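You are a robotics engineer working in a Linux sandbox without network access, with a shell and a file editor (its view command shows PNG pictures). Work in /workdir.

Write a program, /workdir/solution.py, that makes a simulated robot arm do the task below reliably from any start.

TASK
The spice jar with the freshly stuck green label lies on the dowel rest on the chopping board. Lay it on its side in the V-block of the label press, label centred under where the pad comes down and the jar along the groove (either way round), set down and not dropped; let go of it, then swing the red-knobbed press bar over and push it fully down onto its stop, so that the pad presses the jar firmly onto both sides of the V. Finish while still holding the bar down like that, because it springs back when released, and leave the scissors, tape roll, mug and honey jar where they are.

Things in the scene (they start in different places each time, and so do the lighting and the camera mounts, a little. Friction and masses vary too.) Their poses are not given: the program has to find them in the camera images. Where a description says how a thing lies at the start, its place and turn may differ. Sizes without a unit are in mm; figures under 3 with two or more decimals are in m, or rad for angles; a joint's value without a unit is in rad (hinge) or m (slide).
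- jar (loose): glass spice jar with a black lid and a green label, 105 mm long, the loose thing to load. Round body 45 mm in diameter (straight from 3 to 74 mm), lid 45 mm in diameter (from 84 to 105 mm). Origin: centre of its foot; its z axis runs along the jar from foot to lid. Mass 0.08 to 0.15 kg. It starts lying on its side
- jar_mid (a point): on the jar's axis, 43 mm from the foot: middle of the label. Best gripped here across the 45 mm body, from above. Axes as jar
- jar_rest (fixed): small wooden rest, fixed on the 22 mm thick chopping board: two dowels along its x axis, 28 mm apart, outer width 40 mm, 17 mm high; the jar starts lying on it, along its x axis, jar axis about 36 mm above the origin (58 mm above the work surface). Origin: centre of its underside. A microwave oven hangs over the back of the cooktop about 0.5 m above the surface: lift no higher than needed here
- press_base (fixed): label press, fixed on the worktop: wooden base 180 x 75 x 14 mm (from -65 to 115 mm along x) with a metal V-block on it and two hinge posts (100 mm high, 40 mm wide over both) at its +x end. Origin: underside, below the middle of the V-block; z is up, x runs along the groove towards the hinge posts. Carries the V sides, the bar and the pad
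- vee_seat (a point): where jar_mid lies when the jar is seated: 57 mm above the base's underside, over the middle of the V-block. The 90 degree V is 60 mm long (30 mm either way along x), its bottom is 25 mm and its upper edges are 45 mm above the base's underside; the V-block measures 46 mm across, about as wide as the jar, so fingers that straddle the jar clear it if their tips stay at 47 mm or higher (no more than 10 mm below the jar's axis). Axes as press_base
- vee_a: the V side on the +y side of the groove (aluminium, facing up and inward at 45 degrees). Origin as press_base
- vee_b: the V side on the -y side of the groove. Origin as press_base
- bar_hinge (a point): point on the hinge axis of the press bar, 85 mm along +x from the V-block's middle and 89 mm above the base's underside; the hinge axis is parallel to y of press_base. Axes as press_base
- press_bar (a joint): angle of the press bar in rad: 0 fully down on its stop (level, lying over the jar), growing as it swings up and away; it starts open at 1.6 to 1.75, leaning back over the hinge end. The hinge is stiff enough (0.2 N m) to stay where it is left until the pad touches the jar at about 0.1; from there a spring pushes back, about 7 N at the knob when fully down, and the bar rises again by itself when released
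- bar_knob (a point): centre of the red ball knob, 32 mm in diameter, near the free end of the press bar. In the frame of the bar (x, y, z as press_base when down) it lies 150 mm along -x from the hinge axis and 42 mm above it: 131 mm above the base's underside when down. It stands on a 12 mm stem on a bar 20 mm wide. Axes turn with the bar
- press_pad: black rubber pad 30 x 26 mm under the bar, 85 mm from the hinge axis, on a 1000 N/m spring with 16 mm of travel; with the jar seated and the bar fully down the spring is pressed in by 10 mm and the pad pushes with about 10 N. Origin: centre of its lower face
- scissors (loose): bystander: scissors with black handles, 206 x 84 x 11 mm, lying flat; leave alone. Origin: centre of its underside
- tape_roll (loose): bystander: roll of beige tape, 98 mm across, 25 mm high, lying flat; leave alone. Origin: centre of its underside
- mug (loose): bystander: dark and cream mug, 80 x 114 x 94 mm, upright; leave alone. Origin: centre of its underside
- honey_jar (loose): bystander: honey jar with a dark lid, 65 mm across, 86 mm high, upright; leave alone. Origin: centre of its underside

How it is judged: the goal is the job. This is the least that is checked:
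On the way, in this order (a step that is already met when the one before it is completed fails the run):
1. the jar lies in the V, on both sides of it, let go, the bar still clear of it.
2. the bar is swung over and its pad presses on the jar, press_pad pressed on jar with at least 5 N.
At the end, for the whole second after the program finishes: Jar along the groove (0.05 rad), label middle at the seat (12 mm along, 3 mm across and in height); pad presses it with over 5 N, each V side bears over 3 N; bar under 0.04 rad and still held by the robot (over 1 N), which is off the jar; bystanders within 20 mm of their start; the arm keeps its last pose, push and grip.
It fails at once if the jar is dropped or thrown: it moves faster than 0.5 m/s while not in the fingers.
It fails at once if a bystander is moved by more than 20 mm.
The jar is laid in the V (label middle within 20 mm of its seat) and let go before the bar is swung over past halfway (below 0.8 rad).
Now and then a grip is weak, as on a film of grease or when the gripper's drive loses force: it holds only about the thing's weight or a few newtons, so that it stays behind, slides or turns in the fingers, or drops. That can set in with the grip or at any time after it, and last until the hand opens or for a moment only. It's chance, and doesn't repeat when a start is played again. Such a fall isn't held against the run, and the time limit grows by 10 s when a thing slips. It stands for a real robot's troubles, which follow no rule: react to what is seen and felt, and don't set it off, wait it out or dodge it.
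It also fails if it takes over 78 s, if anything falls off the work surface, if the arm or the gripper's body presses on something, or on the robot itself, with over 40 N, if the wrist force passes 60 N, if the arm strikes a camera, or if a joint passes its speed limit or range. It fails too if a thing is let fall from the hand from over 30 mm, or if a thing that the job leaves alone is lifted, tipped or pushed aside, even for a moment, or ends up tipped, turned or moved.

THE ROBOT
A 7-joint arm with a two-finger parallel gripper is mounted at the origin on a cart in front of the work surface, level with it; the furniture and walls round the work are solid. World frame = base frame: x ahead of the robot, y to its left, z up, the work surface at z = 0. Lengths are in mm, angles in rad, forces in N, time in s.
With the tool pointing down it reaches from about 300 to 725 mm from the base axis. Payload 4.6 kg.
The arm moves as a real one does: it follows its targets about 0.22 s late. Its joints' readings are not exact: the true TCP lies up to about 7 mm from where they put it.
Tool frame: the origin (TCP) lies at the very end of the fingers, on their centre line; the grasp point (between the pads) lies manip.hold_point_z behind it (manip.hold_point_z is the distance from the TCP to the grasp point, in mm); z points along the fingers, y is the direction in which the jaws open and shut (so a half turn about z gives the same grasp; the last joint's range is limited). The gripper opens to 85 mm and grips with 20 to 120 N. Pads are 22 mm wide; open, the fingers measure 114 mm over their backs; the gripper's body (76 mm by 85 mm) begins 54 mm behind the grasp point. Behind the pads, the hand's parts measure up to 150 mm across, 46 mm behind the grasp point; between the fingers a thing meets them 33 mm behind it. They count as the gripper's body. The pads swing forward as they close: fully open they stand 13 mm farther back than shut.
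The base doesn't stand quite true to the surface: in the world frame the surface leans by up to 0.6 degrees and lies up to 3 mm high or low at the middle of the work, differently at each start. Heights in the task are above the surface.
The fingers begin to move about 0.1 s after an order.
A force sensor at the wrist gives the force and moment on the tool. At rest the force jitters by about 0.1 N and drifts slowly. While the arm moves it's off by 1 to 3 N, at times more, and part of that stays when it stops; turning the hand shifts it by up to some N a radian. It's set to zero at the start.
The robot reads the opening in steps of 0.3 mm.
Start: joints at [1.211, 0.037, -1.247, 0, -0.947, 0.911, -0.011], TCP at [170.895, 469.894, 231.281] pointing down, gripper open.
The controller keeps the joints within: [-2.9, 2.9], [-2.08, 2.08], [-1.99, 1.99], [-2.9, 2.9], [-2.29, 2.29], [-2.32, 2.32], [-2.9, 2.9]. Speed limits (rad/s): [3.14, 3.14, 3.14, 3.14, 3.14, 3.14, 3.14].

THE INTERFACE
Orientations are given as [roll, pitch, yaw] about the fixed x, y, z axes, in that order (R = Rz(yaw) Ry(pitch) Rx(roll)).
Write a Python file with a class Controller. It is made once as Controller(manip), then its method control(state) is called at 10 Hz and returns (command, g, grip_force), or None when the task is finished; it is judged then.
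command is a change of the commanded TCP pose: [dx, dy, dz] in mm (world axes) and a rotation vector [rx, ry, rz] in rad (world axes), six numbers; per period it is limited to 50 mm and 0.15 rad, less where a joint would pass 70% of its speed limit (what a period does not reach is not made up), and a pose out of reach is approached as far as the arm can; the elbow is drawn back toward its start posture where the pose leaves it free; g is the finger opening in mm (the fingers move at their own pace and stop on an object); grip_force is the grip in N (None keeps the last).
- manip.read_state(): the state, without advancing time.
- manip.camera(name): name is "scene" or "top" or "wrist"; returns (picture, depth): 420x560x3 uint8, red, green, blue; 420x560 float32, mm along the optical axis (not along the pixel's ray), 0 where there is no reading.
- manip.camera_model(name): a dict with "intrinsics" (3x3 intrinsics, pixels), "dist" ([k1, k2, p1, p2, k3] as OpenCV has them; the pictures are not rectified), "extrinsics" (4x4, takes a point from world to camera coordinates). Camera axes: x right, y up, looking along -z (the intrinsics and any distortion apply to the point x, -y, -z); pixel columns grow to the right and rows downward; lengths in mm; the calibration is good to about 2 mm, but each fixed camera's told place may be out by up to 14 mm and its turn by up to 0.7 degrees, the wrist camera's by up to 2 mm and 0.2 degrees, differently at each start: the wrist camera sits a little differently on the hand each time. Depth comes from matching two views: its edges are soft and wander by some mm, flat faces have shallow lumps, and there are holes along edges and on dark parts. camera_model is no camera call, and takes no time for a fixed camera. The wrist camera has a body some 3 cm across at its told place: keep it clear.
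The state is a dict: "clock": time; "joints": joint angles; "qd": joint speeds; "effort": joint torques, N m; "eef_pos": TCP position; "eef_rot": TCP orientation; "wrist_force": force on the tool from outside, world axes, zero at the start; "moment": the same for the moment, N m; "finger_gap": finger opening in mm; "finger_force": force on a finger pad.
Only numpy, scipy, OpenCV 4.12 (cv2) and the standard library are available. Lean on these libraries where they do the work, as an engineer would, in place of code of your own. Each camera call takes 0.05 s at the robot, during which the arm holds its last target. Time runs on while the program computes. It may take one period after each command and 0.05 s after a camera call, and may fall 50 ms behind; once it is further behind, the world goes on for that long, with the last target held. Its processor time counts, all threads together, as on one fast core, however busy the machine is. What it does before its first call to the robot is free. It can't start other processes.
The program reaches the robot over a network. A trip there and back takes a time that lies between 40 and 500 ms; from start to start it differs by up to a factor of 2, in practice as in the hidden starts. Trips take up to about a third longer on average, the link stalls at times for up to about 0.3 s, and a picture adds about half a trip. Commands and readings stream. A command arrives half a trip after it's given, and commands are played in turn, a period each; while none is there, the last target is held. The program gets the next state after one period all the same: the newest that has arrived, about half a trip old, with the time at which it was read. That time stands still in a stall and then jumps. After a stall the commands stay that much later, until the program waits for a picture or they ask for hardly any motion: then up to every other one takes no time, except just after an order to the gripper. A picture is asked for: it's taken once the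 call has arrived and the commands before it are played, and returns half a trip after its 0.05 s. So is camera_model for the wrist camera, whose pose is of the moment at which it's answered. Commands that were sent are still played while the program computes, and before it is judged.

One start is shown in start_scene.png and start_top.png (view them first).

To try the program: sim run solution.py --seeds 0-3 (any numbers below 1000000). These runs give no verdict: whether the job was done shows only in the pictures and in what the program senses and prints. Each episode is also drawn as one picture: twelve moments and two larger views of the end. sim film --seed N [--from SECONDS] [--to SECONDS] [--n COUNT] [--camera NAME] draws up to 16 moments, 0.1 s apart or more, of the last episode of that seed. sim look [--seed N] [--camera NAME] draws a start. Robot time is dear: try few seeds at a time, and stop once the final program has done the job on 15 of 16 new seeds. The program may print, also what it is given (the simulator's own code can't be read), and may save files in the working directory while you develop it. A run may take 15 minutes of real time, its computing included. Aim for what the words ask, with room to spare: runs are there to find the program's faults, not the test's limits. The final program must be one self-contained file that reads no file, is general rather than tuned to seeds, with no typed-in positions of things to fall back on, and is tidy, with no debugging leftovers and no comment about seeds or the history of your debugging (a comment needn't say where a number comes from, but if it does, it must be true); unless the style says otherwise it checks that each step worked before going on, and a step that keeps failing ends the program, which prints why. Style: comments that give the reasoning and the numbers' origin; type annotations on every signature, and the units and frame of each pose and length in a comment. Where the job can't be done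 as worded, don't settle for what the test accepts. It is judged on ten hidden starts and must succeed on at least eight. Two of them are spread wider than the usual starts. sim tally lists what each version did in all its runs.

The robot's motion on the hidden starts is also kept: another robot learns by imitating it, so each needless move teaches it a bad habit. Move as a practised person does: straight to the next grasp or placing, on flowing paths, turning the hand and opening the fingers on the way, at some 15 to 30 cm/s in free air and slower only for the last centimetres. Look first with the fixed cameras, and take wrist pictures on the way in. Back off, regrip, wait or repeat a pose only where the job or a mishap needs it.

View /workdir/start_scene.png

View /workdir/start_top.png

```bash
cd /workdir; ls -la; sim --help; sim run --help; sim film --help; sim look --help; python3 -V; nproc
```

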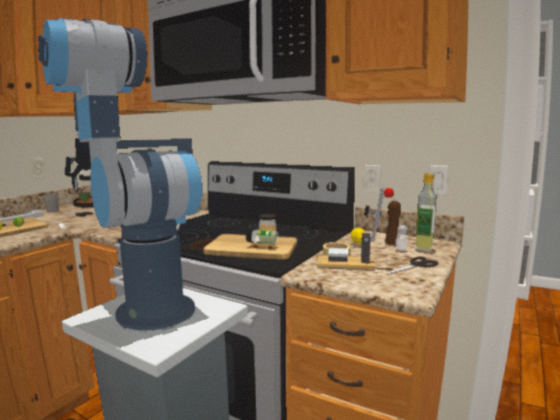

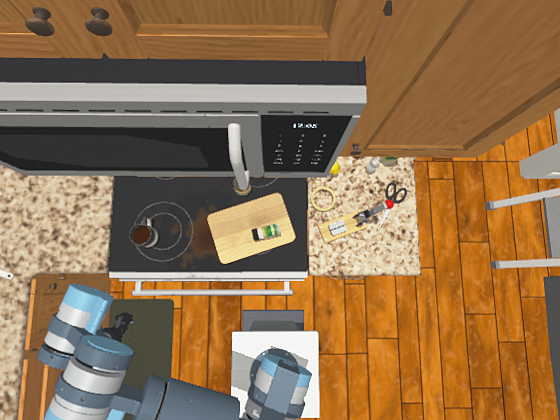

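```text
total 716
drwxr-xr-x  3 agent agent   4096 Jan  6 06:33 .
drwxr-xr-x 23 root  root    4096 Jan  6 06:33 ..
drwxr-xr-x  2 agent agent   4096 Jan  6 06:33 pics
-rw-r--r--  1 agent agent 363495 Jan  1  1970 start_scene.png
-rw-r--r--  1 agent agent 352307 Jan  1  1970 start_top.png
usage: sim [-h] {run,look,film,tally} ...

positional arguments:
  {run,look,film,tally}

options:
  -h, --help            show this help message and exit
usage: sim run [-h] [--seeds SEEDS] [--film] program

positional arguments:
  program

options:
  -h, --help     show this help message and exit
  --seeds SEEDS
  --film
usage: sim film [-h] [--seed SEED] [--from START] [--to STOP] [--n N]
                [--camera CAMERA]

options:
  -h, --help       show this help message and exit
  --seed SEED
  --from START
  --to STOP
  --n N
  --camera CAMERA
usage: sim look [-h] [--seed SEED] [--camera CAMERA]

options:
  -h, --help       show this help message and exit
  --seed SEED
  --camera CAMERA
Python 3.13.15
4
```

```bash
cd /workdir; mkdir -p dev data; cat > dev/grab.py <<'E'
import numpy as np, pickle, time, os
class Controller:
    def __init__(s, manip):
        s.m=manip
        print([a for a in dir(manip) if not a.startswith('_')], manip.hold_point_z)
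    def control(s, st):
        d={'state':st}
        for c in ('scene','top','wrist'):
            d[c]=(*s.m.camera(c), s.m.camera_model(c))
            print(c, s.m.read_state()['clock'])
        n=len([f for f in os.listdir('/workdir/data') if f.startswith('g')])
        pickle.dump(d,open('/workdir/data/g%d_%d.pk'%(n,os.getpid()),'wb'))
        print(st); print({c:d[c][2] for c in ('scene','top','wrist')})
        return None
E
time sim run dev/grab.py --seeds 0-5; ls data pics
```

```text
seed 0: ran (2.1 s)
  peaks (forces smoothed over 0.04 s; joint_speed as a share of its limit): {'wrist_N': 0.03, 'joint_speed': 0.0}
  printed:
    ['Unreachable', 'camera', 'camera_model', 'hold_point_z', 'read_state'] 18.700000000000003
    scene 0.1667
    top 0.4
    wrist 0.7417
    {'clock': 0.0, 'joints': array([ 1.21069503e+00,  3.71152926e-02, -1.24720117e+00,  6.09575933e-05,
           -9.47184831e-01,  9.10680503e-01, -1.12893784e-02]), 'qd': array([-0.00130779, -0.00141465, -0.00104573, -0.00014192,  0.00104946,
            0.00237026,  0.00020293]), 'effort': array([-1.03445920e-01, -5.62770627e+01,  4.82933785e+01, -2.44615777e+00,
            5.17866703e+00,  7.41933188e-02,  2.39162849e-02]), 'eef_pos': array([170.80471511, 469.72882003, 231.0549566 ]), 'eef_rot': array([-3.14152755e+00,  5.88442666e-04,  1.22196778e+00]), 'wrist_force': array([0., 0., 0.]), 'moment': array([-0.00301075, -0.00194746, -0.00452864]), 'finger_force': 0.0, 'finger_gap': 85.43999999999998}
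    {'scene': {'intrinsics': array([[396.47564864,   0.        , 279.70915694],
           [  0.        , 396.47564864, 205.14658661],
           [  0.        ,   0.        ,   1.        ]]), 'dist': array([-0.11389366,  0.        ,  0.        ,  0.        ,  0.        ]), 'extrinsics': array([[ 5.05821960e-01, -8.61580259e-01, -4.27036573e-02,
            -2.91766959e+02],
           [ 1.89996402e-01,  6.29830023e-02,  9.79762476e-01,
            -2.62365000e+02],
           [-8.41454403e-01, -5.03698917e-01,  1.95555335e-01,
            -9.09309502e+02],
           [ 0.00000000e+00,  0.00000000e+00,  0.00000000e+00,
             1.00000000e+00]])}, 'top': {'intrinsics': array([[391.91712827,   0.        , 278.8285952 ],
           [  0.        , 391.91712827, 213.15336186],
           [  0.        ,   0.        ,   1.        ]]), 'dist': array([-0.00253458,  0.        ,  0.        ,  0.        ,  0.        ]), 'extrinsics': array([[-3.08805504e-03, -9.99987439e-01, -3.94783131e-03,
             2.50796312e+01],
           [ 9.85235793e-01, -3.71822981e-03,  1.71162519e-01,
            -6.06259913e+02],
           [-1.71175048e-01, -3.36098543e-03,  9.85234899e-01,
            -1.40750676e+03],
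           [ 0.00000000e+00,  0.00000000e+00,  0.00000000e+00,
             1.00000000e+00]])}, 'wrist': {'intrinsics': array([[305.45107399,   0.        , 278.52163654],
           [  0.        , 305.45107399, 213.44726182],
           [  0.        ,   0.        ,   1.        ]]), 'dist': array([-0.06018468,  0.        ,  0.        ,  0.        ,  0.        ]), 'extrinsics': array([[ 9.40160335e-01, -3.40731302e-01, -8.50702014e-04,
             2.40424248e+01],
           [ 3.21765047e-01,  8.88643687e-01, -3.26771559e-01,
            -4.29831544e+02],
           [ 1.12097270e-01,  3.06943932e-01,  9.45102970e-01,
            -5.43868376e+02],
           [ 0.00000000e+00,  0.00000000e+00,  0.00000000e+00,
             1.00000000e+00]])}}
seed 1: ran (2.02 s)
  peaks (forces smoothed over 0.04 s; joint_speed as a share of its limit): {'wrist_N': 0.03, 'joint_speed': 0.0}
  printed:
    ['Unreachable', 'camera', 'camera_model', 'hold_point_z', 'read_state'] 18.700000000000003
    scene 0.1583
    top 0.3583
    wrist 0.675
    {'clock': 0.0, 'joints': array([ 1.21070455e+00,  3.71849625e-02, -1.24703286e+00,  5.50498521e-05,
           -9.47185532e-01,  9.10699551e-01, -1.13026797e-02]), 'qd': array([-0.00099504,  0.00015845,  0.00166744,  0.00121684,  0.00109609,
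            0.00071005,  0.00084435]), 'effort': array([-4.43292877e-01, -5.05188244e+01,  5.26284353e+01, -2.45648109e+00,
            5.26876594e+00,  5.35552464e-02,  2.34403610e-02]), 'eef_pos': array([170.818904  , 469.77219579, 231.10249133]), 'eef_rot': array([-3.14153410e+00,  5.09619801e-04,  1.22198892e+00]), 'wrist_force': array([0., 0., 0.]), 'moment': array([ 0.00446891, -0.01022465,  0.00302507]), 'finger_force': 0.0, 'finger_gap': 85.43999999999998}
    {'scene': {'intrinsics': array([[396.47564864,   0.        , 279.70915694],
           [  0.        , 396.47564864, 205.14658661],
           [  0.        ,   0.        ,   1.        ]]), 'dist': array([-0.11389366,  0.        ,  0.        ,  0.        ,  0.        ]), 'extrinsics': array([[ 5.15047666e-01, -8.57099163e-01, -1.03404893e-02,
            -2.88933292e+02],
           [ 1.80571098e-01,  9.66999946e-02,  9.78796807e-01,
            -2.55791474e+02],
           [-8.37925999e-01, -5.05994205e-01,  2.04572443e-01,
            -8.82719215e+02],
           [ 0.00000000e+00,  0.00000000e+00,  0.00000000e+00,
             1.00000000e+00]])}, 'top': {'intrinsics': array([[391.91712827,   0.        , 278.8285952 ],
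           [  0.        , 391.91712827, 213.15336186],
           [  0.        ,   0.        ,   1.        ]]), 'dist': array([-0.00253458,  0.        ,  0.        ,  0.        ,  0.        ]), 'extrinsics': array([[-1.88317566e-02, -9.99822201e-01, -9.65075722e-04,
             2.77004507e+01],
           [ 9.89936121e-01, -1.87809399e-02,  1.40263152e-01,
            -5.61745356e+02],
           [-1.40256338e-01,  1.68603822e-03,  9.90113790e-01,
            -1.41382614e+03],
           [ 0.00000000e+00,  0.00000000e+00,  0.00000000e+00,
             1.00000000e+00]])}, 'wrist': {'intrinsics': array([[305.45107399,   0.        , 278.52163654],
           [  0.        , 305.45107399, 213.44726182],
           [  0.        ,   0.        ,   1.        ]]), 'dist': array([-0.06018468,  0.        ,  0.        ,  0.        ,  0.        ]), 'extrinsics': array([[ 9.40161189e-01, -3.40728950e-01, -8.49617535e-04,
             2.40415545e+01],
           [ 3.21776915e-01,  8.88682042e-01, -3.26655545e-01,
            -4.29945044e+02],
           [ 1.12056041e-01,  3.06835479e-01,  9.45143075e-01,
            -5.43906364e+02],
           [ 0.00000000e+00,  0.00000000e+00,  0.00000000e+00,
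             1.00000000e+00]])}}
seed 2: ran (2.24 s)
  peaks (forces smoothed over 0.04 s; joint_speed as a share of its limit): {'wrist_N': 0.03, 'joint_speed': 0.0}
  printed:
    ['Unreachable', 'camera', 'camera_model', 'hold_point_z', 'read_state'] 18.700000000000003
    scene 0.2
    top 0.4667
    wrist 0.875
    {'clock': 0.0, 'joints': array([ 1.21071015e+00,  3.71201076e-02, -1.24720612e+00,  6.01212412e-05,
           -9.47189537e-01,  9.10703592e-01, -1.12981958e-02]), 'qd': array([ 0.00102276, -0.00016062,  0.00066406, -0.00120294,  0.00118862,
            0.00059911,  0.00024016]), 'effort': array([-2.19806942e-02, -5.64047642e+01,  4.82759204e+01, -2.43612785e+00,
            5.17036638e+00,  8.27087669e-02, -4.21164161e-03]), 'eef_pos': array([170.79353012, 469.71944895, 231.0496212 ]), 'eef_rot': array([-3.14152793e+00,  6.26009308e-04,  1.22199148e+00]), 'wrist_force': array([0., 0., 0.]), 'moment': array([ 0.00112548,  0.00587169, -0.00319794]), 'finger_force': 0.0, 'finger_gap': 85.43999999999998}
    {'scene': {'intrinsics': array([[396.47564864,   0.        , 279.70915694],
           [  0.        , 396.47564864, 205.14658661],
           [  0.        ,   0.        ,   1.        ]]), 'dist': array([-0.11389366,  0.        ,  0.        ,  0.        ,  0.        ]), 'extrinsics': array([[ 5.13542106e-01, -8.58031566e-01, -7.50575384e-03,
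            -2.90908137e+02],
           [ 1.72366013e-01,  9.45862108e-02,  9.80481212e-01,
            -2.44279046e+02],
           [-8.40573889e-01, -5.04812123e-01,  1.96469482e-01,
            -9.12774161e+02],
           [ 0.00000000e+00,  0.00000000e+00,  0.00000000e+00,
             1.00000000e+00]])}, 'top': {'intrinsics': array([[391.91712827,   0.        , 278.8285952 ],
           [  0.        , 391.91712827, 213.15336186],
           [  0.        ,   0.        ,   1.        ]]), 'dist': array([-0.00253458,  0.        ,  0.        ,  0.        ,  0.        ]), 'extrinsics': array([[-3.02855007e-02, -9.99399238e-01, -1.68508577e-02,
             3.25698664e+01],
           [ 9.84493586e-01, -3.27395984e-02,  1.72338325e-01,
            -5.92454994e+02],
           [-1.72786481e-01, -1.13702088e-02,  9.84893675e-01,
            -1.43271250e+03],
           [ 0.00000000e+00,  0.00000000e+00,  0.00000000e+00,
             1.00000000e+00]])}, 'wrist': {'intrinsics': array([[305.45107399,   0.        , 278.52163654],
           [  0.        , 305.45107399, 213.44726182],
           [  0.        ,   0.        ,   1.        ]]), 'dist': array([-0.06018468,  0.        ,  0.        ,  0.        ,  0.        ]), 'extrinsics': array([[ 9.40159993e-01, -3.40732247e-01, -8.50305254e-04,
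             2.40427750e+01],
           [ 3.21766108e-01,  8.88643443e-01, -3.26771178e-01,
            -4.29831512e+02],
           [ 1.12097096e-01,  3.06943589e-01,  9.45103103e-01,
            -5.43868562e+02],
           [ 0.00000000e+00,  0.00000000e+00,  0.00000000e+00,
             1.00000000e+00]])}}
seed 3: ran (1.99 s)
  peaks (forces smoothed over 0.04 s; joint_speed as a share of its limit): {'wrist_N': 0.03, 'joint_speed': 0.0}
  printed:
    ['Unreachable', 'camera', 'camera_model', 'hold_point_z', 'read_state'] 18.700000000000003
    scene 0.15
    top 0.3417
    wrist 0.6417
    {'clock': 0.0, 'joints': array([ 1.21070014e+00,  3.71862212e-02, -1.24703512e+00,  5.77193410e-05,
           -9.47173056e-01,  9.10694586e-01, -1.12960678e-02]), 'qd': array([ 1.91185679e-04,  6.06153567e-04,  5.76515294e-04, -6.51510444e-04,
           -2.27855272e-04, -7.94428542e-04, -3.13643100e-05]), 'effort': array([ 4.60549297e-01, -5.11497020e+01,  5.26494443e+01, -2.37964745e+00,
            6.93234579e+00,  9.22715932e-02,  2.88739234e-02]), 'eef_pos': array([170.82214933, 469.77808748, 231.10210453]), 'eef_rot': array([-3.14153170e+00,  4.95674109e-04,  1.22197866e+00]), 'wrist_force': array([0., 0., 0.]), 'moment': array([-0.00297425, -0.00413475, -0.00632275]), 'finger_force': 0.0, 'finger_gap': 85.43999999999998}
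    {'scene': {'intrinsics': array([[396.47564864,   0.        , 279.70915694],
           [  0.        , 396.47564864, 205.14658661],
           [  0.        ,   0.        ,   1.        ]]), 'dist': array([-0.11389366,  0.        ,  0.        ,  0.        ,  0.        ]), 'extrinsics': array([[ 5.32099893e-01, -8.46086846e-01,  3.17293768e-02,
            -2.80047556e+02],
           [ 1.43602011e-01,  1.27115819e-01,  9.81437737e-01,
            -2.38774916e+02],
           [-8.34414865e-01, -5.17666513e-01,  1.89138086e-01,
            -8.99232033e+02],
           [ 0.00000000e+00,  0.00000000e+00,  0.00000000e+00,
             1.00000000e+00]])}, 'top': {'intrinsics': array([[391.91712827,   0.        , 278.8285952 ],
           [  0.        , 391.91712827, 213.15336186],
           [  0.        ,   0.        ,   1.        ]]), 'dist': array([-0.00253458,  0.        ,  0.        ,  0.        ,  0.        ]), 'extrinsics': array([[-1.20341623e-02, -9.99923034e-01, -3.01758216e-03,
             1.17190807e+01],
           [ 9.86228240e-01, -1.23670634e-02,  1.64926999e-01,
            -5.81980367e+02],
           [-1.64951624e-01, -9.91266468e-04,  9.86301161e-01,
            -1.42690220e+03],
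           [ 0.00000000e+00,  0.00000000e+00,  0.00000000e+00,
             1.00000000e+00]])}, 'wrist': {'intrinsics': array([[305.45107399,   0.        , 278.52163654],
           [  0.        , 305.45107399, 213.44726182],
           [  0.        ,   0.        ,   1.        ]]), 'dist': array([-0.06018468,  0.        ,  0.        ,  0.        ,  0.        ]), 'extrinsics': array([[ 9.40158707e-01, -3.40735808e-01, -8.45204506e-04,
             2.40386218e+01],
           [ 3.21801676e-01,  8.88725548e-01, -3.26512758e-01,
            -4.30063066e+02],
           [ 1.12005743e-01,  3.06701825e-01,  9.45192417e-01,
            -5.43883575e+02],
           [ 0.00000000e+00,  0.00000000e+00,  0.00000000e+00,
             1.00000000e+00]])}}
seed 4: ran (2.07 s)
  peaks (forces smoothed over 0.04 s; joint_speed as a share of its limit): {'wrist_N': 0.04, 'joint_speed': 0.0}
  printed:
    ['Unreachable', 'camera', 'camera_model', 'hold_point_z', 'read_state'] 18.700000000000003
    scene 0.1667
    top 0.3833
    wrist 0.7167
    {'clock': 0.0, 'joints': array([ 1.21070471e+00,  3.71850561e-02, -1.24720761e+00,  6.52679569e-05,
           -9.47184471e-01,  9.10695529e-01, -1.13108122e-02]), 'qd': array([-0.00043158, -0.00062962, -0.00075931,  0.00035246,  0.00053479,
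           -0.00064297, -0.00018509]), 'effort': array([-3.01680681e-01, -5.05455032e+01,  4.82279131e+01, -2.45945996e+00,
            5.24111233e+00,  7.91680769e-02, -1.04299652e-02]), 'eef_pos': array([170.79404927, 469.71991599, 231.01695004]), 'eef_rot': array([-3.14152238e+00,  6.79260777e-04,  1.22200011e+00]), 'wrist_force': array([0., 0., 0.]), 'moment': array([ 0.01174398, -0.00843501,  0.01261169]), 'finger_force': 0.0, 'finger_gap': 85.43999999999998}
    {'scene': {'intrinsics': array([[396.47564864,   0.        , 279.70915694],
           [  0.        , 396.47564864, 205.14658661],
           [  0.        ,   0.        ,   1.        ]]), 'dist': array([-0.11389366,  0.        ,  0.        ,  0.        ,  0.        ]), 'extrinsics': array([[ 5.11347046e-01, -8.59372177e-01,  1.91327050e-03,
            -2.85952380e+02],
           [ 1.97795196e-01,  1.19858880e-01,  9.72887922e-01,
            -2.56635788e+02],
           [-8.36302134e-01, -4.97104929e-01,  2.31269172e-01,
            -8.98642533e+02],
           [ 0.00000000e+00,  0.00000000e+00,  0.00000000e+00,
             1.00000000e+00]])}, 'top': {'intrinsics': array([[391.91712827,   0.        , 278.8285952 ],
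           [  0.        , 391.91712827, 213.15336186],
           [  0.        ,   0.        ,   1.        ]]), 'dist': array([-0.00253458,  0.        ,  0.        ,  0.        ,  0.        ]), 'extrinsics': array([[-3.77834209e-02, -9.99277658e-01,  4.07130511e-03,
             2.58931436e+01],
           [ 9.85174171e-01, -3.65672538e-02,  1.67614704e-01,
            -5.99686067e+02],
           [-1.67344752e-01,  1.03440015e-02,  9.85844174e-01,
            -1.39364662e+03],
           [ 0.00000000e+00,  0.00000000e+00,  0.00000000e+00,
             1.00000000e+00]])}, 'wrist': {'intrinsics': array([[305.45107399,   0.        , 278.52163654],
           [  0.        , 305.45107399, 213.44726182],
           [  0.        ,   0.        ,   1.        ]]), 'dist': array([-0.06018468,  0.        ,  0.        ,  0.        ,  0.        ]), 'extrinsics': array([[ 9.40160677e-01, -3.40730352e-01, -8.53171446e-04,
             2.40435236e+01],
           [ 3.21742904e-01,  8.88588186e-01, -3.26944246e-01,
            -4.29778805e+02],
           [ 1.12157946e-01,  3.07105622e-01,  9.45043243e-01,
            -5.43852204e+02],
           [ 0.00000000e+00,  0.00000000e+00,  0.00000000e+00,
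             1.00000000e+00]])}}
seed 5: ran (1.92 s)
  peaks (forces smoothed over 0.04 s; joint_speed as a share of its limit): {'wrist_N': 0.04, 'joint_speed': 0.0}
  printed:
    ['Unreachable', 'camera', 'camera_model', 'hold_point_z', 'read_state'] 18.700000000000003
    scene 0.1333
    top 0.3083
    wrist 0.575
    {'clock': 0.0, 'joints': array([ 1.21070505e+00,  3.71807139e-02, -1.24703139e+00,  4.93706679e-05,
           -9.47179077e-01,  9.10685379e-01, -1.13129050e-02]), 'qd': array([-0.00050812, -0.0011987 ,  0.00136351,  0.00030455,  0.00027953,
           -0.00185388, -0.00065225]), 'effort': array([-1.17888012e-01, -5.13026233e+01,  5.26714255e+01, -2.49337188e+00,
            6.89810173e+00,  7.71326612e-02,  3.44637600e-02]), 'eef_pos': array([170.82428442, 469.77967752, 231.10608018]), 'eef_rot': array([-3.14153984e+00,  4.83337095e-04,  1.22199803e+00]), 'wrist_force': array([0., 0., 0.]), 'moment': array([-0.0009925 ,  0.00265661,  0.00425857]), 'finger_force': 0.0, 'finger_gap': 85.43999999999998}
    {'scene': {'intrinsics': array([[396.47564864,   0.        , 279.70915694],
           [  0.        , 396.47564864, 205.14658661],
           [  0.        ,   0.        ,   1.        ]]), 'dist': array([-0.11389366,  0.        ,  0.        ,  0.        ,  0.        ]), 'extrinsics': array([[ 5.09490091e-01, -8.60259418e-01, -1.93282335e-02,
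            -2.77162829e+02],
           [ 1.66465341e-01,  7.65017319e-02,  9.83075163e-01,
            -2.64630604e+02],
           [-8.44221024e-01, -5.04084535e-01,  1.82180252e-01,
            -8.79216577e+02],
           [ 0.00000000e+00,  0.00000000e+00,  0.00000000e+00,
             1.00000000e+00]])}, 'top': {'intrinsics': array([[391.91712827,   0.        , 278.8285952 ],
           [  0.        , 391.91712827, 213.15336186],
           [  0.        ,   0.        ,   1.        ]]), 'dist': array([-0.00253458,  0.        ,  0.        ,  0.        ,  0.        ]), 'extrinsics': array([[-2.50288282e-02, -9.99655227e-01, -7.93628468e-03,
             2.16973174e+01],
           [ 9.83350191e-01, -2.60483774e-02,  1.79844056e-01,
            -5.91688619e+02],
           [-1.79988778e-01, -3.30286107e-03,  9.83663119e-01,
            -1.41818995e+03],
           [ 0.00000000e+00,  0.00000000e+00,  0.00000000e+00,
             1.00000000e+00]])}, 'wrist': {'intrinsics': array([[305.45107399,   0.        , 278.52163654],
           [  0.        , 305.45107399, 213.44726182],
           [  0.        ,   0.        ,   1.        ]]), 'dist': array([-0.06018468,  0.        ,  0.        ,  0.        ,  0.        ]), 'extrinsics': array([[ 9.40160435e-01, -3.40731035e-01, -8.47230790e-04,
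             2.40400650e+01],
           [ 3.21796684e-01,  8.88727794e-01, -3.26511565e-01,
            -4.30063957e+02],
           [ 1.12005581e-01,  3.06700619e-01,  9.45192827e-01,
            -5.43883240e+02],
           [ 0.00000000e+00,  0.00000000e+00,  0.00000000e+00,
             1.00000000e+00]])}}
6 run
data:
g0_881.pk
g1_874.pk
g2_879.pk
g3_877.pk
g4_918.pk
g5_915.pk

pics:

real	0m38.491s
user	0m0.040s
sys	0m0.023s
```

```bash
cd /workdir; cat > dev/v.py <<'E'
import numpy as np,pickle,glob,cv2
from scipy.spatial.transform import Rotation as R
def cloud(dep,m):
    h,w=dep.shape
    uv=np.stack(np.meshgrid(np.arange(w),np.arange(h)),-1).reshape(-1,1,2).astype(np.float64)
    n=cv2.undistortPoints(uv,m['intrinsics'],m['dist']).reshape(h,w,2)
    pc=np.stack([n[...,0]*dep,-n[...,1]*dep,-dep],-1)
    T=np.linalg.inv(m['extrinsics'])
    return pc@T[:3,:3].T+T[:3,3]
if __name__=='__main__':
  rows=[];rows2=[]
  for f in sorted(glob.glob('data/g*.pk')):
    d=pickle.load(open(f,'rb'))
    im,dep,m=d['top']; P=cloud(dep,m)
    z=cv2.applyColorMap(np.clip((P[...,2]+20)*1.2,0,255).astype(np.uint8),cv2.COLORMAP_TURBO); z[dep==0]=0
    rows.append(cv2.resize(np.hstack([im[140:290,170:440,::-1],z[140:290,170:440]]),None,fx=3,fy=3,interpolation=cv2.INTER_CUBIC))
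    im,dep,m=d['scene']; P=cloud(dep,m)
    z=cv2.applyColorMap(np.clip((P[...,2]+20)*1.2,0,255).astype(np.uint8),cv2.COLORMAP_TURBO); z[dep==0]=0
    rows2.append(cv2.resize(np.hstack([im[160:300,190:470,::-1],z[160:300,190:470]]),None,fx=3,fy=3,interpolation=cv2.INTER_CUBIC))
    st=d['state'];T=np.eye(4);T[:3,:3]=R.from_euler('xyz',st['eef_rot']).as_matrix();T[:3,3]=st['eef_pos']
    print(np.round(np.linalg.inv(T)@np.linalg.inv(d['wrist'][2]['extrinsics']),3)[:3].tolist(), np.linalg.inv(d['top'][2]['extrinsics'])[:3,3],np.linalg.inv(d['scene'][2]['extrinsics'])[:3,3])
  cv2.imwrite('pics/top1.png',np.vstack(rows[:3]));cv2.imwrite('pics/top2.png',np.vstack(rows[3:]));cv2.imwrite('pics/sc1.png',np.vstack(rows2[:3]));cv2.imwrite('pics/w.png',d['wrist'][0][...,::-1])
E
python3 dev/v.py; ls -R . | head -40
```

View /workdir/pics/top1.png

View /workdir/pics/top2.png

View /workdir/pics/sc1.png

View /workdir/pics/w.png

```text
[[0.001, 0.945, 0.326, 84.108], [1.0, -0.001, 0.0, -24.355], [0.001, 0.326, -0.945, -142.612]] [ 338.73666767    3.10635032 1503.37493207] [-567.03074277 -672.09479465  413.30747374]
[[0.001, 0.945, 0.326, 84.025], [1.0, -0.001, 0.0, -24.362], [0.001, 0.326, -0.945, -142.568]] [ 356.4563759    18.09449273 1490.59276705] [-567.71194343 -692.8743277   422.41618966]
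[[0.001, 0.945, 0.326, 84.033], [1.0, -0.001, 0.0, -24.352], [0.001, 0.326, -0.945, -142.577]] [ 336.70118513   -3.13667924 1513.72100819] [-575.75514374 -687.28239723  416.65979689]
[[0.001, 0.945, 0.326, 84.065], [1.0, -0.001, 0.0, -24.359], [0.001, 0.326, -0.945, -142.585]] [ 358.31559069   19.52918473 1478.66766281] [-544.65041557 -669.56025611  427.96019339]
[[0.001, 0.945, 0.326, 84.108], [1.0, -0.001, 0.0, -24.358], [0.001, 0.326, -0.945, -142.607]] [ 327.12189802    1.59322398 1501.60502565] [-556.98958085 -661.38671394  414.97060332]
[[0.001, 0.945, 0.326, 84.038], [1.0, -0.001, 0.0, -24.354], [0.001, 0.326, -0.945, -142.509]] [ 358.55410815   18.36145005 1474.32918132] [-554.55443792 -661.69907381  458.05327722]
.:
data
dev
pics
start_scene.png
start_top.png

./data:
g0_881.pk
g1_874.pk
g2_879.pk
g3_877.pk
g4_918.pk
g5_915.pk

./dev:
grab.py
v.py

./pics:
sc1.png
top1.png
top2.png
w.png
```

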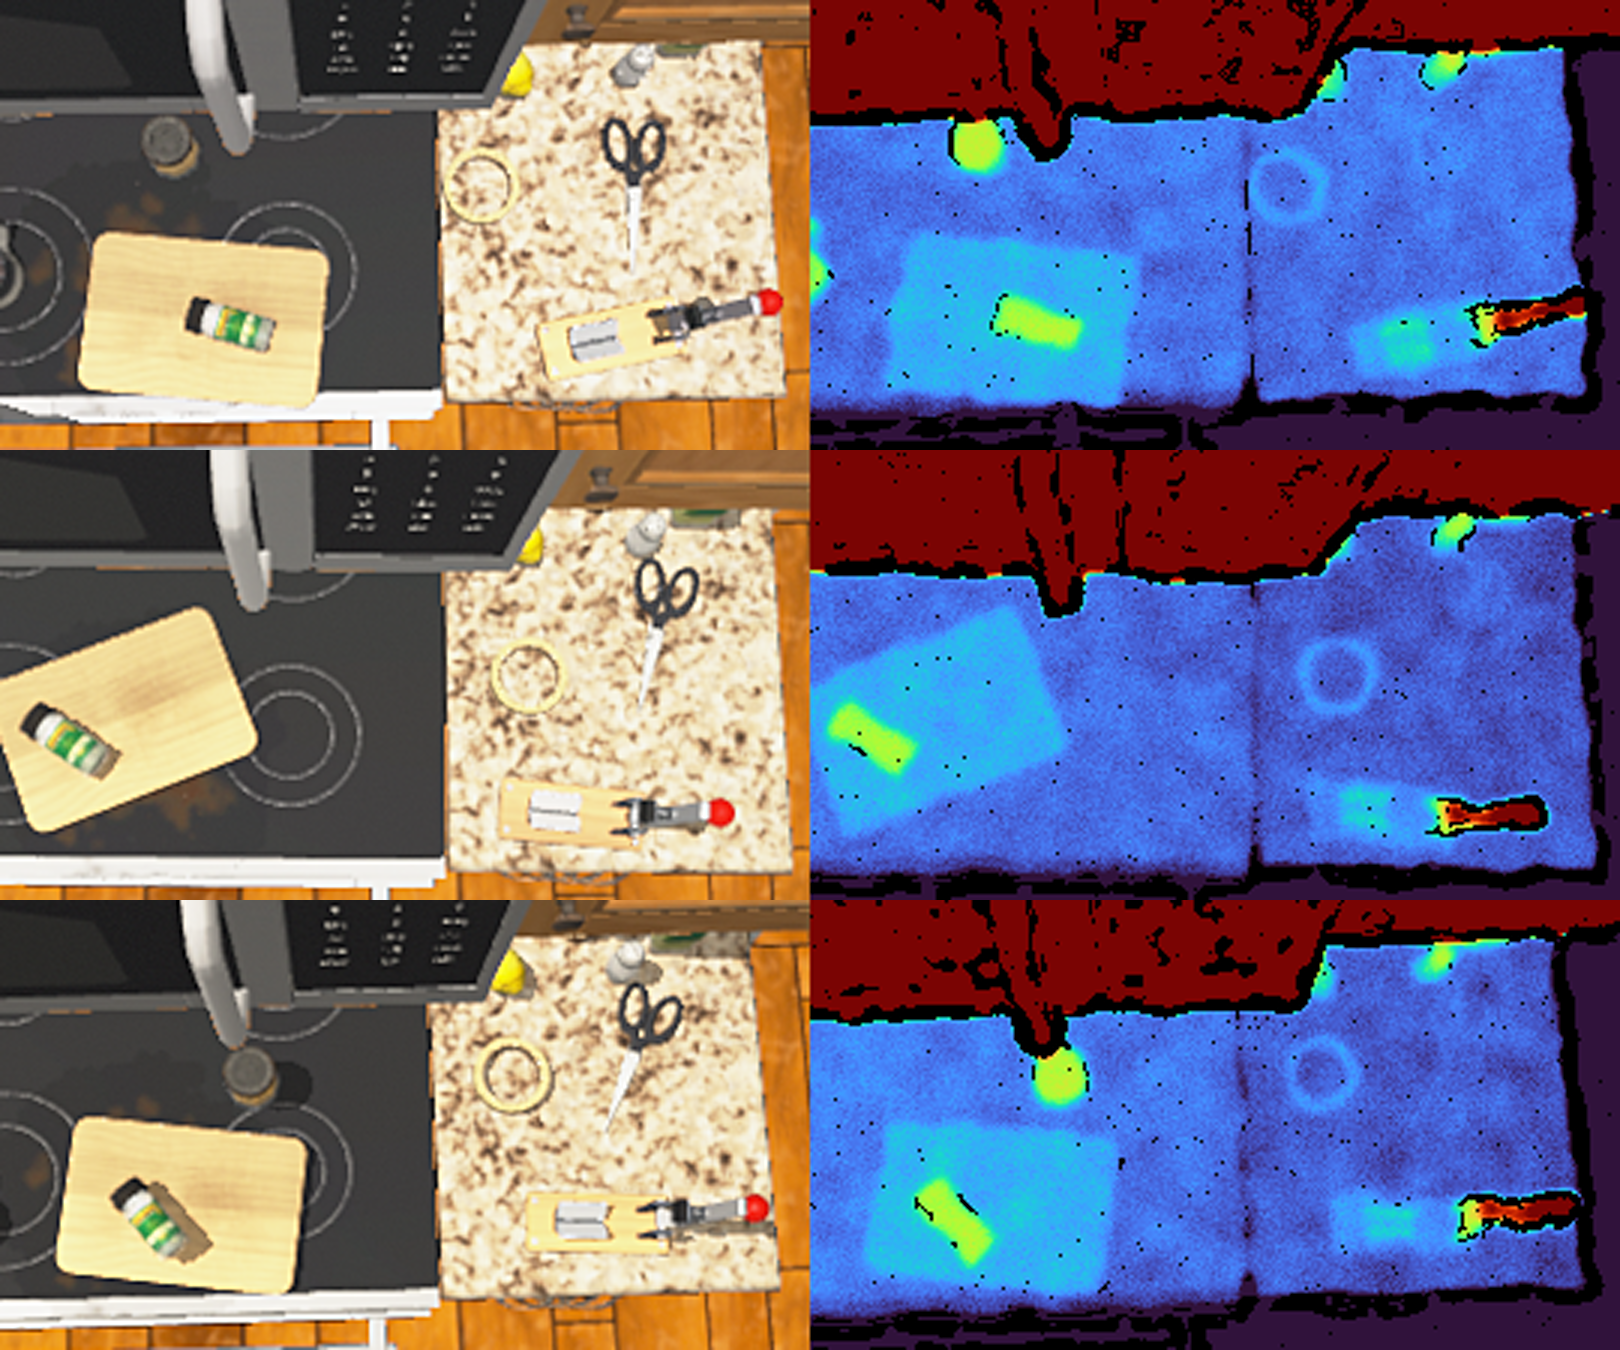

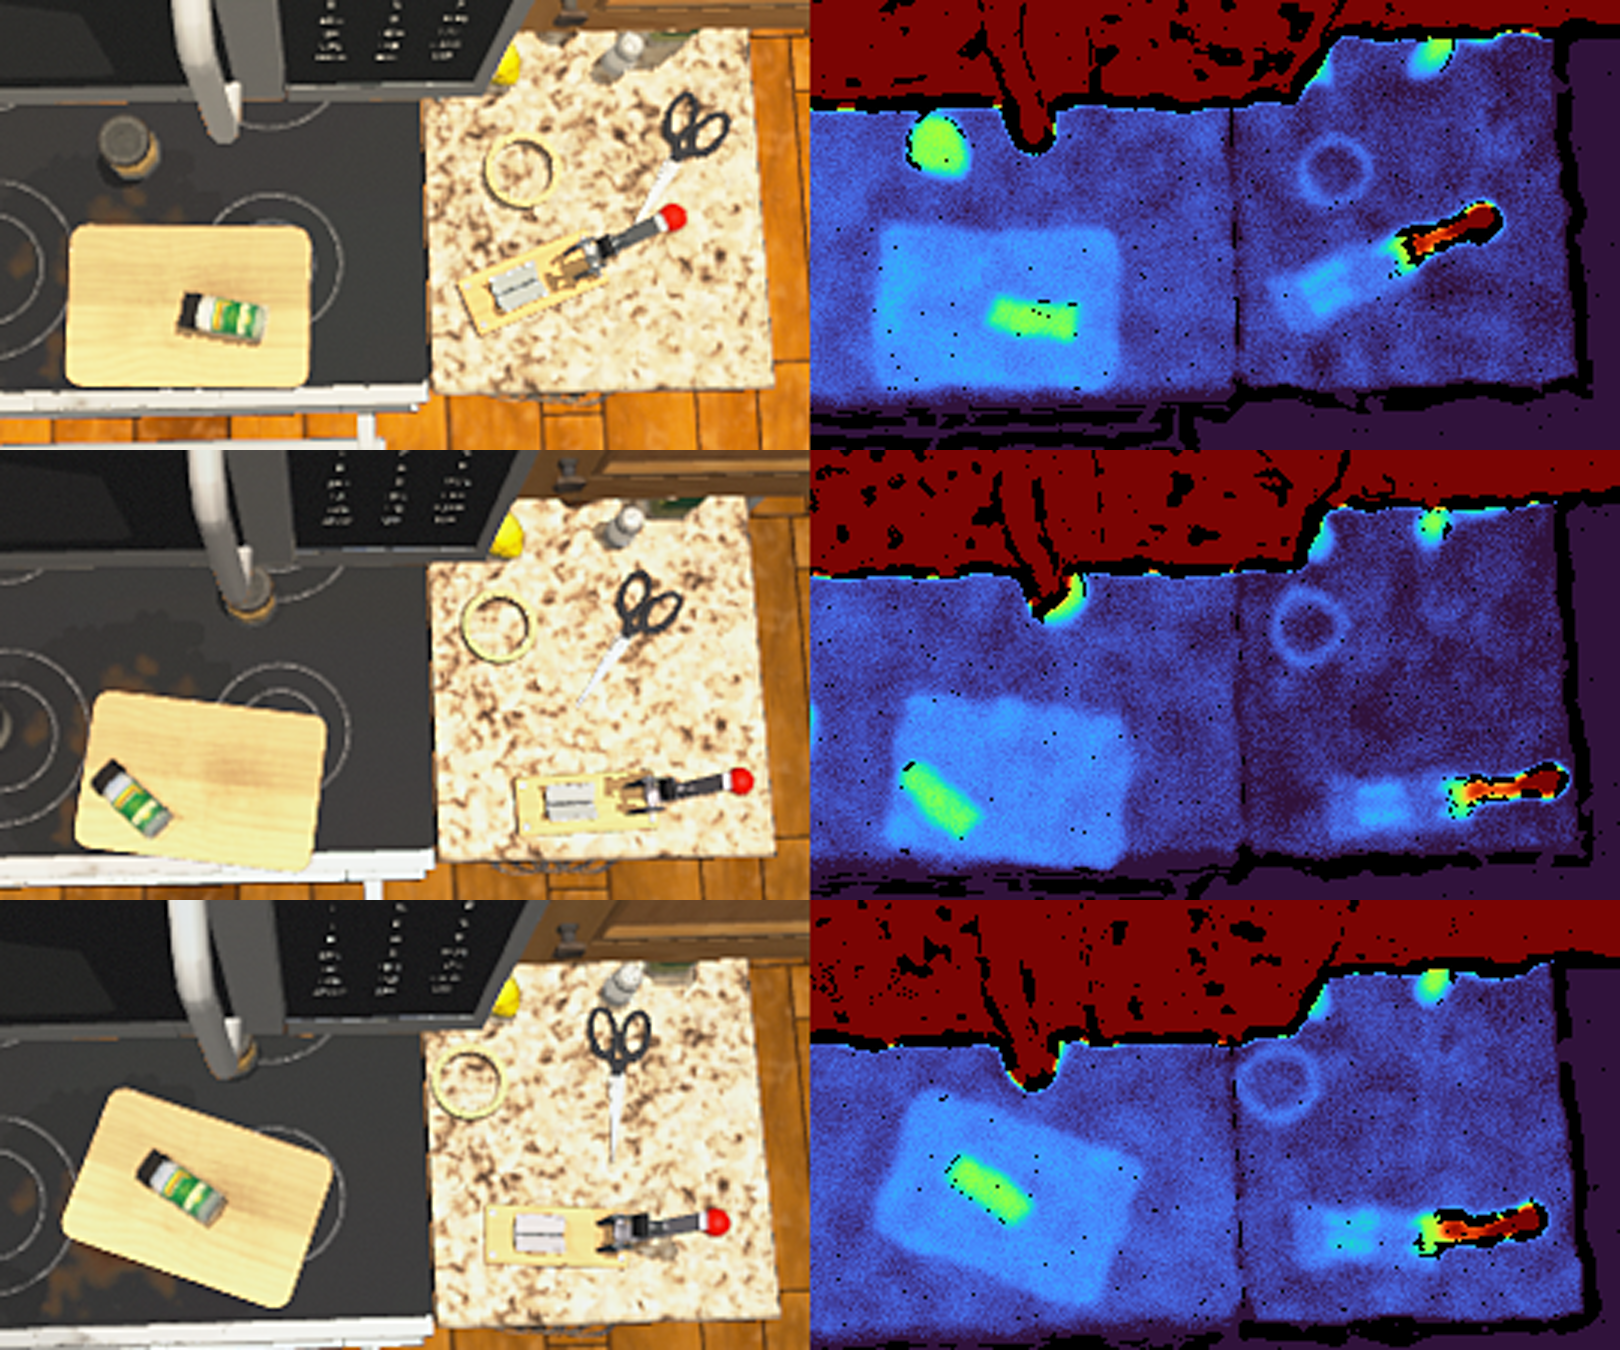

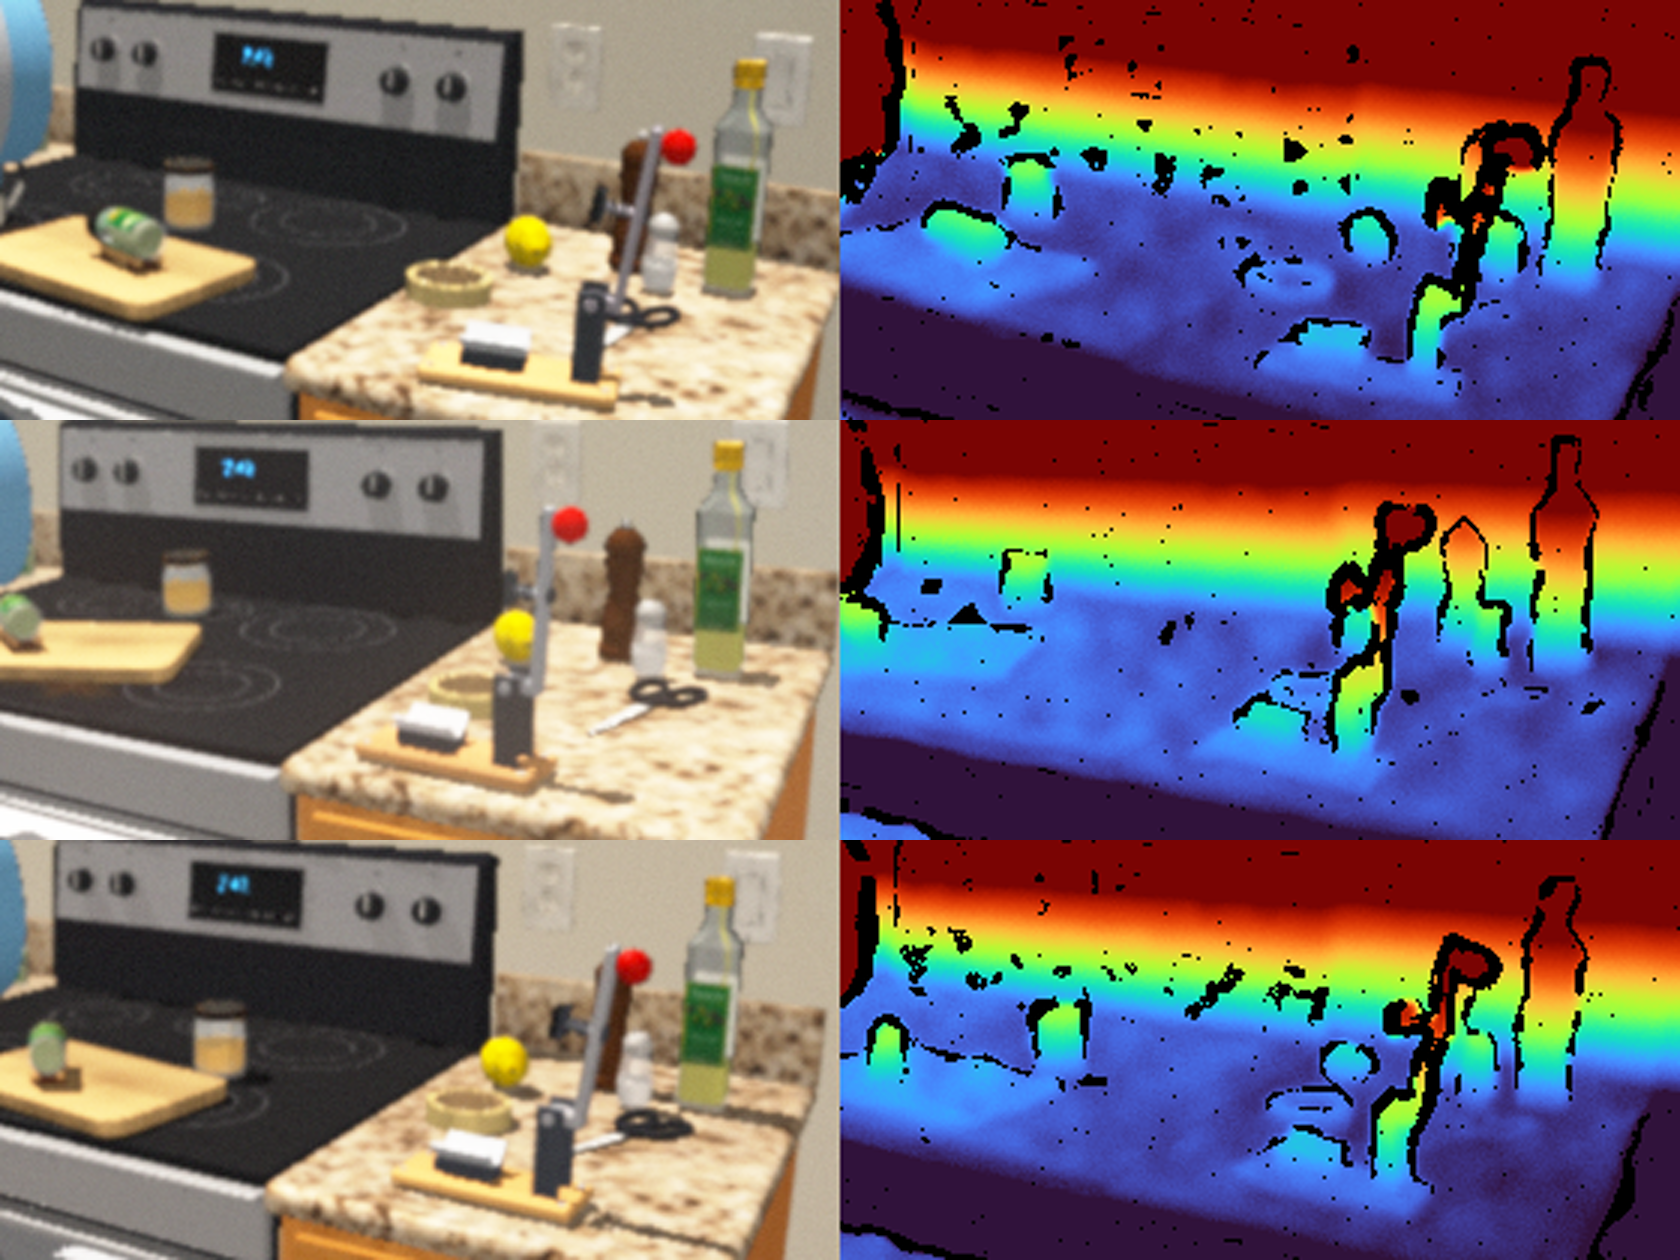

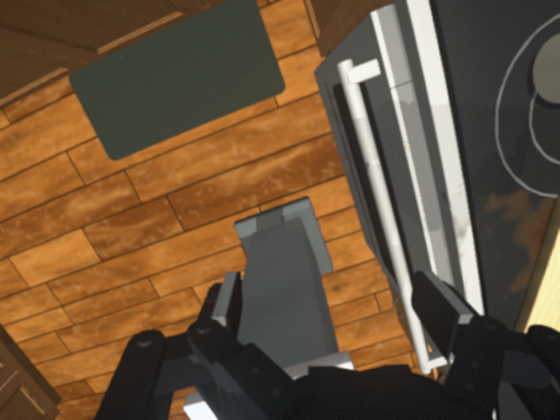

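```bash
cd /workdir; sim look --seed 3; sim look --seed 3 --camera nonsense; ls run* pics; cat > dev/o.py <<'E'
from v import *
d=pickle.load(open(sorted(glob.glob('data/g*.pk'))[0],'rb'))
img=np.zeros((700,1400,3),np.uint8)
for c in('scene','top'):
    im,dep,m=d[c];P=cloud(dep,m)[dep>0];C=im[dep>0][:,::-1]
    k=(P[:,2]>300)&(P[:,2]<900)
    u=((700-P[k,1])/2).astype(int);v=((1200-P[k,0])/2).astype(int);ok=(u>=0)&(u<700)&(v>=0)&(v<700);img[v[ok],u[ok]]=C[k][ok]
    k=(P[:,1]>-600)&(P[:,1]<700)
    u=((P[k,0]+200)/2).astype(int);v=((1200-P[k,2])/2).astype(int);ok=(u>=0)&(u<700)&(v>=0)&(v<700);img[v[ok],700+u[ok]]=C[k][ok]
for i in range(0,700,50):
    img[i,:]|=60;img[:,i]|=60;img[:,700+i]|=60
    cv2.putText(img,str(1200-2*i),(0,i),0,.4,(0,255,255));cv2.putText(img,str(700-2*i),(i,695),0,.4,(0,255,255));cv2.putText(img,str(2*i-200),(700+i,695),0,.4,(0,255,255))
cv2.imwrite('pics/o.png',img)
E
python3 dev/o.py
```

View /workdir/pics/o.png

```text
picture: /workdir/pics/look_1.png
pics:
look_1.png
sc1.png
top1.png
top2.png
w.png
refused: cameras: scene, top, wrist
ls: cannot access 'run*': No such file or directory
```

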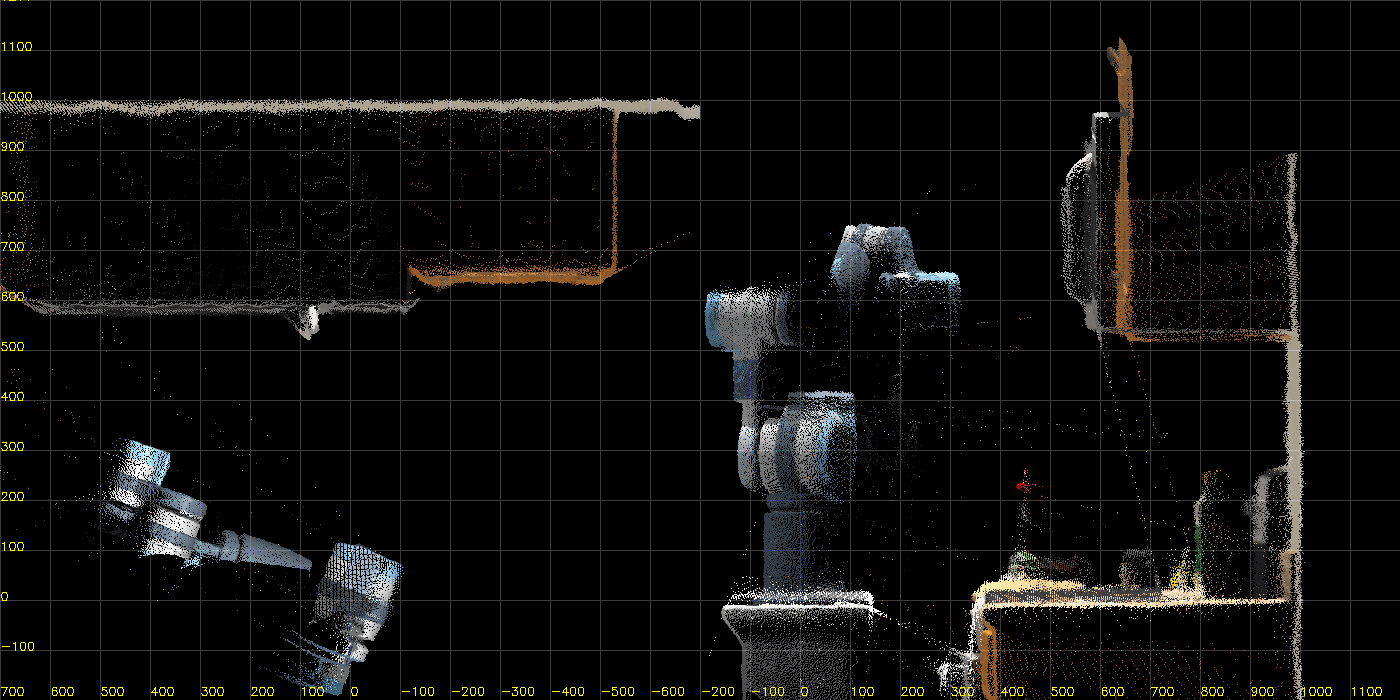

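```bash
cd /workdir; cat > dev/c.py <<'E'
from v import *
from scipy import ndimage
import time
def coarse(im,dep,m):
    P=cloud(dep,m); ok=dep>0
    r=np.hypot(P[...,0],P[...,1])
    near=ok&(r>300)&(r<800)&(P[...,0]>300)
    Q=P[near&(abs(P[...,2])<40)][::3]
    A=np.c_[Q[:,:2],np.ones(len(Q))]; c=np.array([0,0,np.median(Q[:,2])])
    for t in(12,8,5,5,5):
        k=abs(Q[:,2]-A@c)<t; c=np.linalg.lstsq(A[k],Q[k,2],rcond=None)[0]
    H=P[...,2]-(P[...,0]*c[0]+P[...,1]*c[1]+c[2])
    hsv=cv2.cvtColor(im,cv2.COLOR_RGB2HSV)
    g=near&(hsv[...,0]>40)&(hsv[...,0]<85)&(hsv[...,1]>80)&(hsv[...,2]>40)&(H>15)&(H<110)
    G=np.median(P[g],0); gh=np.median(H[g])
    b=near&(np.linalg.norm(P[...,:2]-G[:2],axis=-1)<80)&(H>gh-18)&(H<gh+20)
    xy=P[b][:,:2];cen=xy.mean(0);w,v=np.linalg.eigh(np.cov(xy.T));ax=v[:,1]
    s=(xy-cen)@ax; V=hsv[b][:,2]
    if V[s>30].mean()>V[s<-30].mean(): ax=-ax
    mid=cen-9.5*ax
    red=near&((hsv[...,0]<6)|(hsv[...,0]>172))&(hsv[...,1]>150)&(hsv[...,2]>80)&(H>150)&(H<290)
    K=np.median(P[red],0)
    k=near&(np.linalg.norm(P[...,:2]-K[:2],axis=-1)<260)
    best=(-9,)
    X=P[k][:,:2]-K[:2];h=H[k]
    for yaw in np.radians(np.arange(0,360,2)):
        u=X@[np.cos(yaw),np.sin(yaw)];w=X@[-np.sin(yaw),np.cos(yaw)]
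        s=(abs(w)<36)&(u<-60)&(u>-200)
        if s.sum()<200: continue
        for D in range(125,160,3):
            vb=s&(abs(w)<20)&(abs(u+D)<28)
            sc=np.clip(h[vb],0,40).mean()+np.clip(h[s],0,14).mean() if vb.sum()>50 else 0
            if sc>best[0]:best=(sc,yaw,D)
    sc,yaw,D=best
    return dict(plane=c,mid=mid,jyaw=np.arctan2(ax[1],ax[0]),gh=gh,K=K,kh=np.median(H[red]),pyaw=yaw,V=K[:2]-D*np.array([np.cos(yaw),np.sin(yaw)]),D=D,sc=sc,n=(g.sum(),red.sum()))
if __name__=='__main__':
  np.set_printoptions(precision=3,suppress=True)
  for f in sorted(glob.glob('data/g*.pk')):
    d=pickle.load(open(f,'rb'));print({k:np.round(v,3) for k,v in coarse(*d['top']).items()})
E
python3 dev/c.py
```

```text
{'plane': array([ 0.015, -0.002,  1.034]), 'mid': array([448.959, 119.128]), 'jyaw': np.float64(1.27), 'gh': np.float64(79.782), 'K': array([ 451.039, -464.514,  242.349]), 'kh': np.float64(233.582), 'pyaw': np.float64(4.887), 'V': array([ 427.249, -329.596]), 'D': np.int64(137), 'sc': np.float64(48.994), 'n': array([79, 23])}
{'plane': array([-0.004,  0.01 ,  7.405]), 'mid': array([514.887, 334.625]), 'jyaw': np.float64(1.009), 'gh': np.float64(77.0), 'K': array([ 417.768, -387.779,  247.872]), 'kh': np.float64(245.742), 'pyaw': np.float64(4.573), 'V': array([ 435.582, -261.024]), 'D': np.int64(128), 'sc': np.float64(46.443), 'n': array([75, 37])}
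{'plane': array([0.011, 0.015, 1.348]), 'mid': array([463.895, 233.48 ]), 'jyaw': np.float64(0.703), 'gh': np.float64(78.908), 'K': array([ 452.634, -445.34 ,  242.642]), 'kh': np.float64(243.012), 'pyaw': np.float64(4.677), 'V': array([ 457.73 , -299.429]), 'D': np.int64(146), 'sc': np.float64(47.677), 'n': array([74, 27])}
{'plane': array([-0.005,  0.012, -3.065]), 'mid': array([440.079, 131.88 ]), 'jyaw': np.float64(1.426), 'gh': np.float64(75.908), 'K': array([ 533.567, -354.522,  227.143]), 'kh': np.float64(237.266), 'pyaw': np.float64(3.805), 'V': array([ 658.073, -257.247]), 'D': np.int64(158), 'sc': np.float64(52.133), 'n': array([79, 42])}
{'plane': array([  0.003,   0.011, -10.908]), 'mid': array([428.938, 245.377]), 'jyaw': np.float64(0.816), 'gh': np.float64(74.663), 'K': array([ 426.814, -437.966,  224.379]), 'kh': np.float64(238.751), 'pyaw': np.float64(4.782), 'V': array([ 416.839, -295.314]), 'D': np.int64(143), 'sc': np.float64(46.871), 'n': array([71, 39])}
{'plane': array([-0.005,  0.005, -1.42 ]), 'mid': array([514.502, 176.537]), 'jyaw': np.float64(0.938), 'gh': np.float64(76.203), 'K': array([ 447.784, -404.286,  228.544]), 'kh': np.float64(234.168), 'pyaw': np.float64(4.677), 'V': array([ 452.984, -255.377]), 'D': np.int64(149), 'sc': np.float64(47.972), 'n': array([81, 45])}
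```

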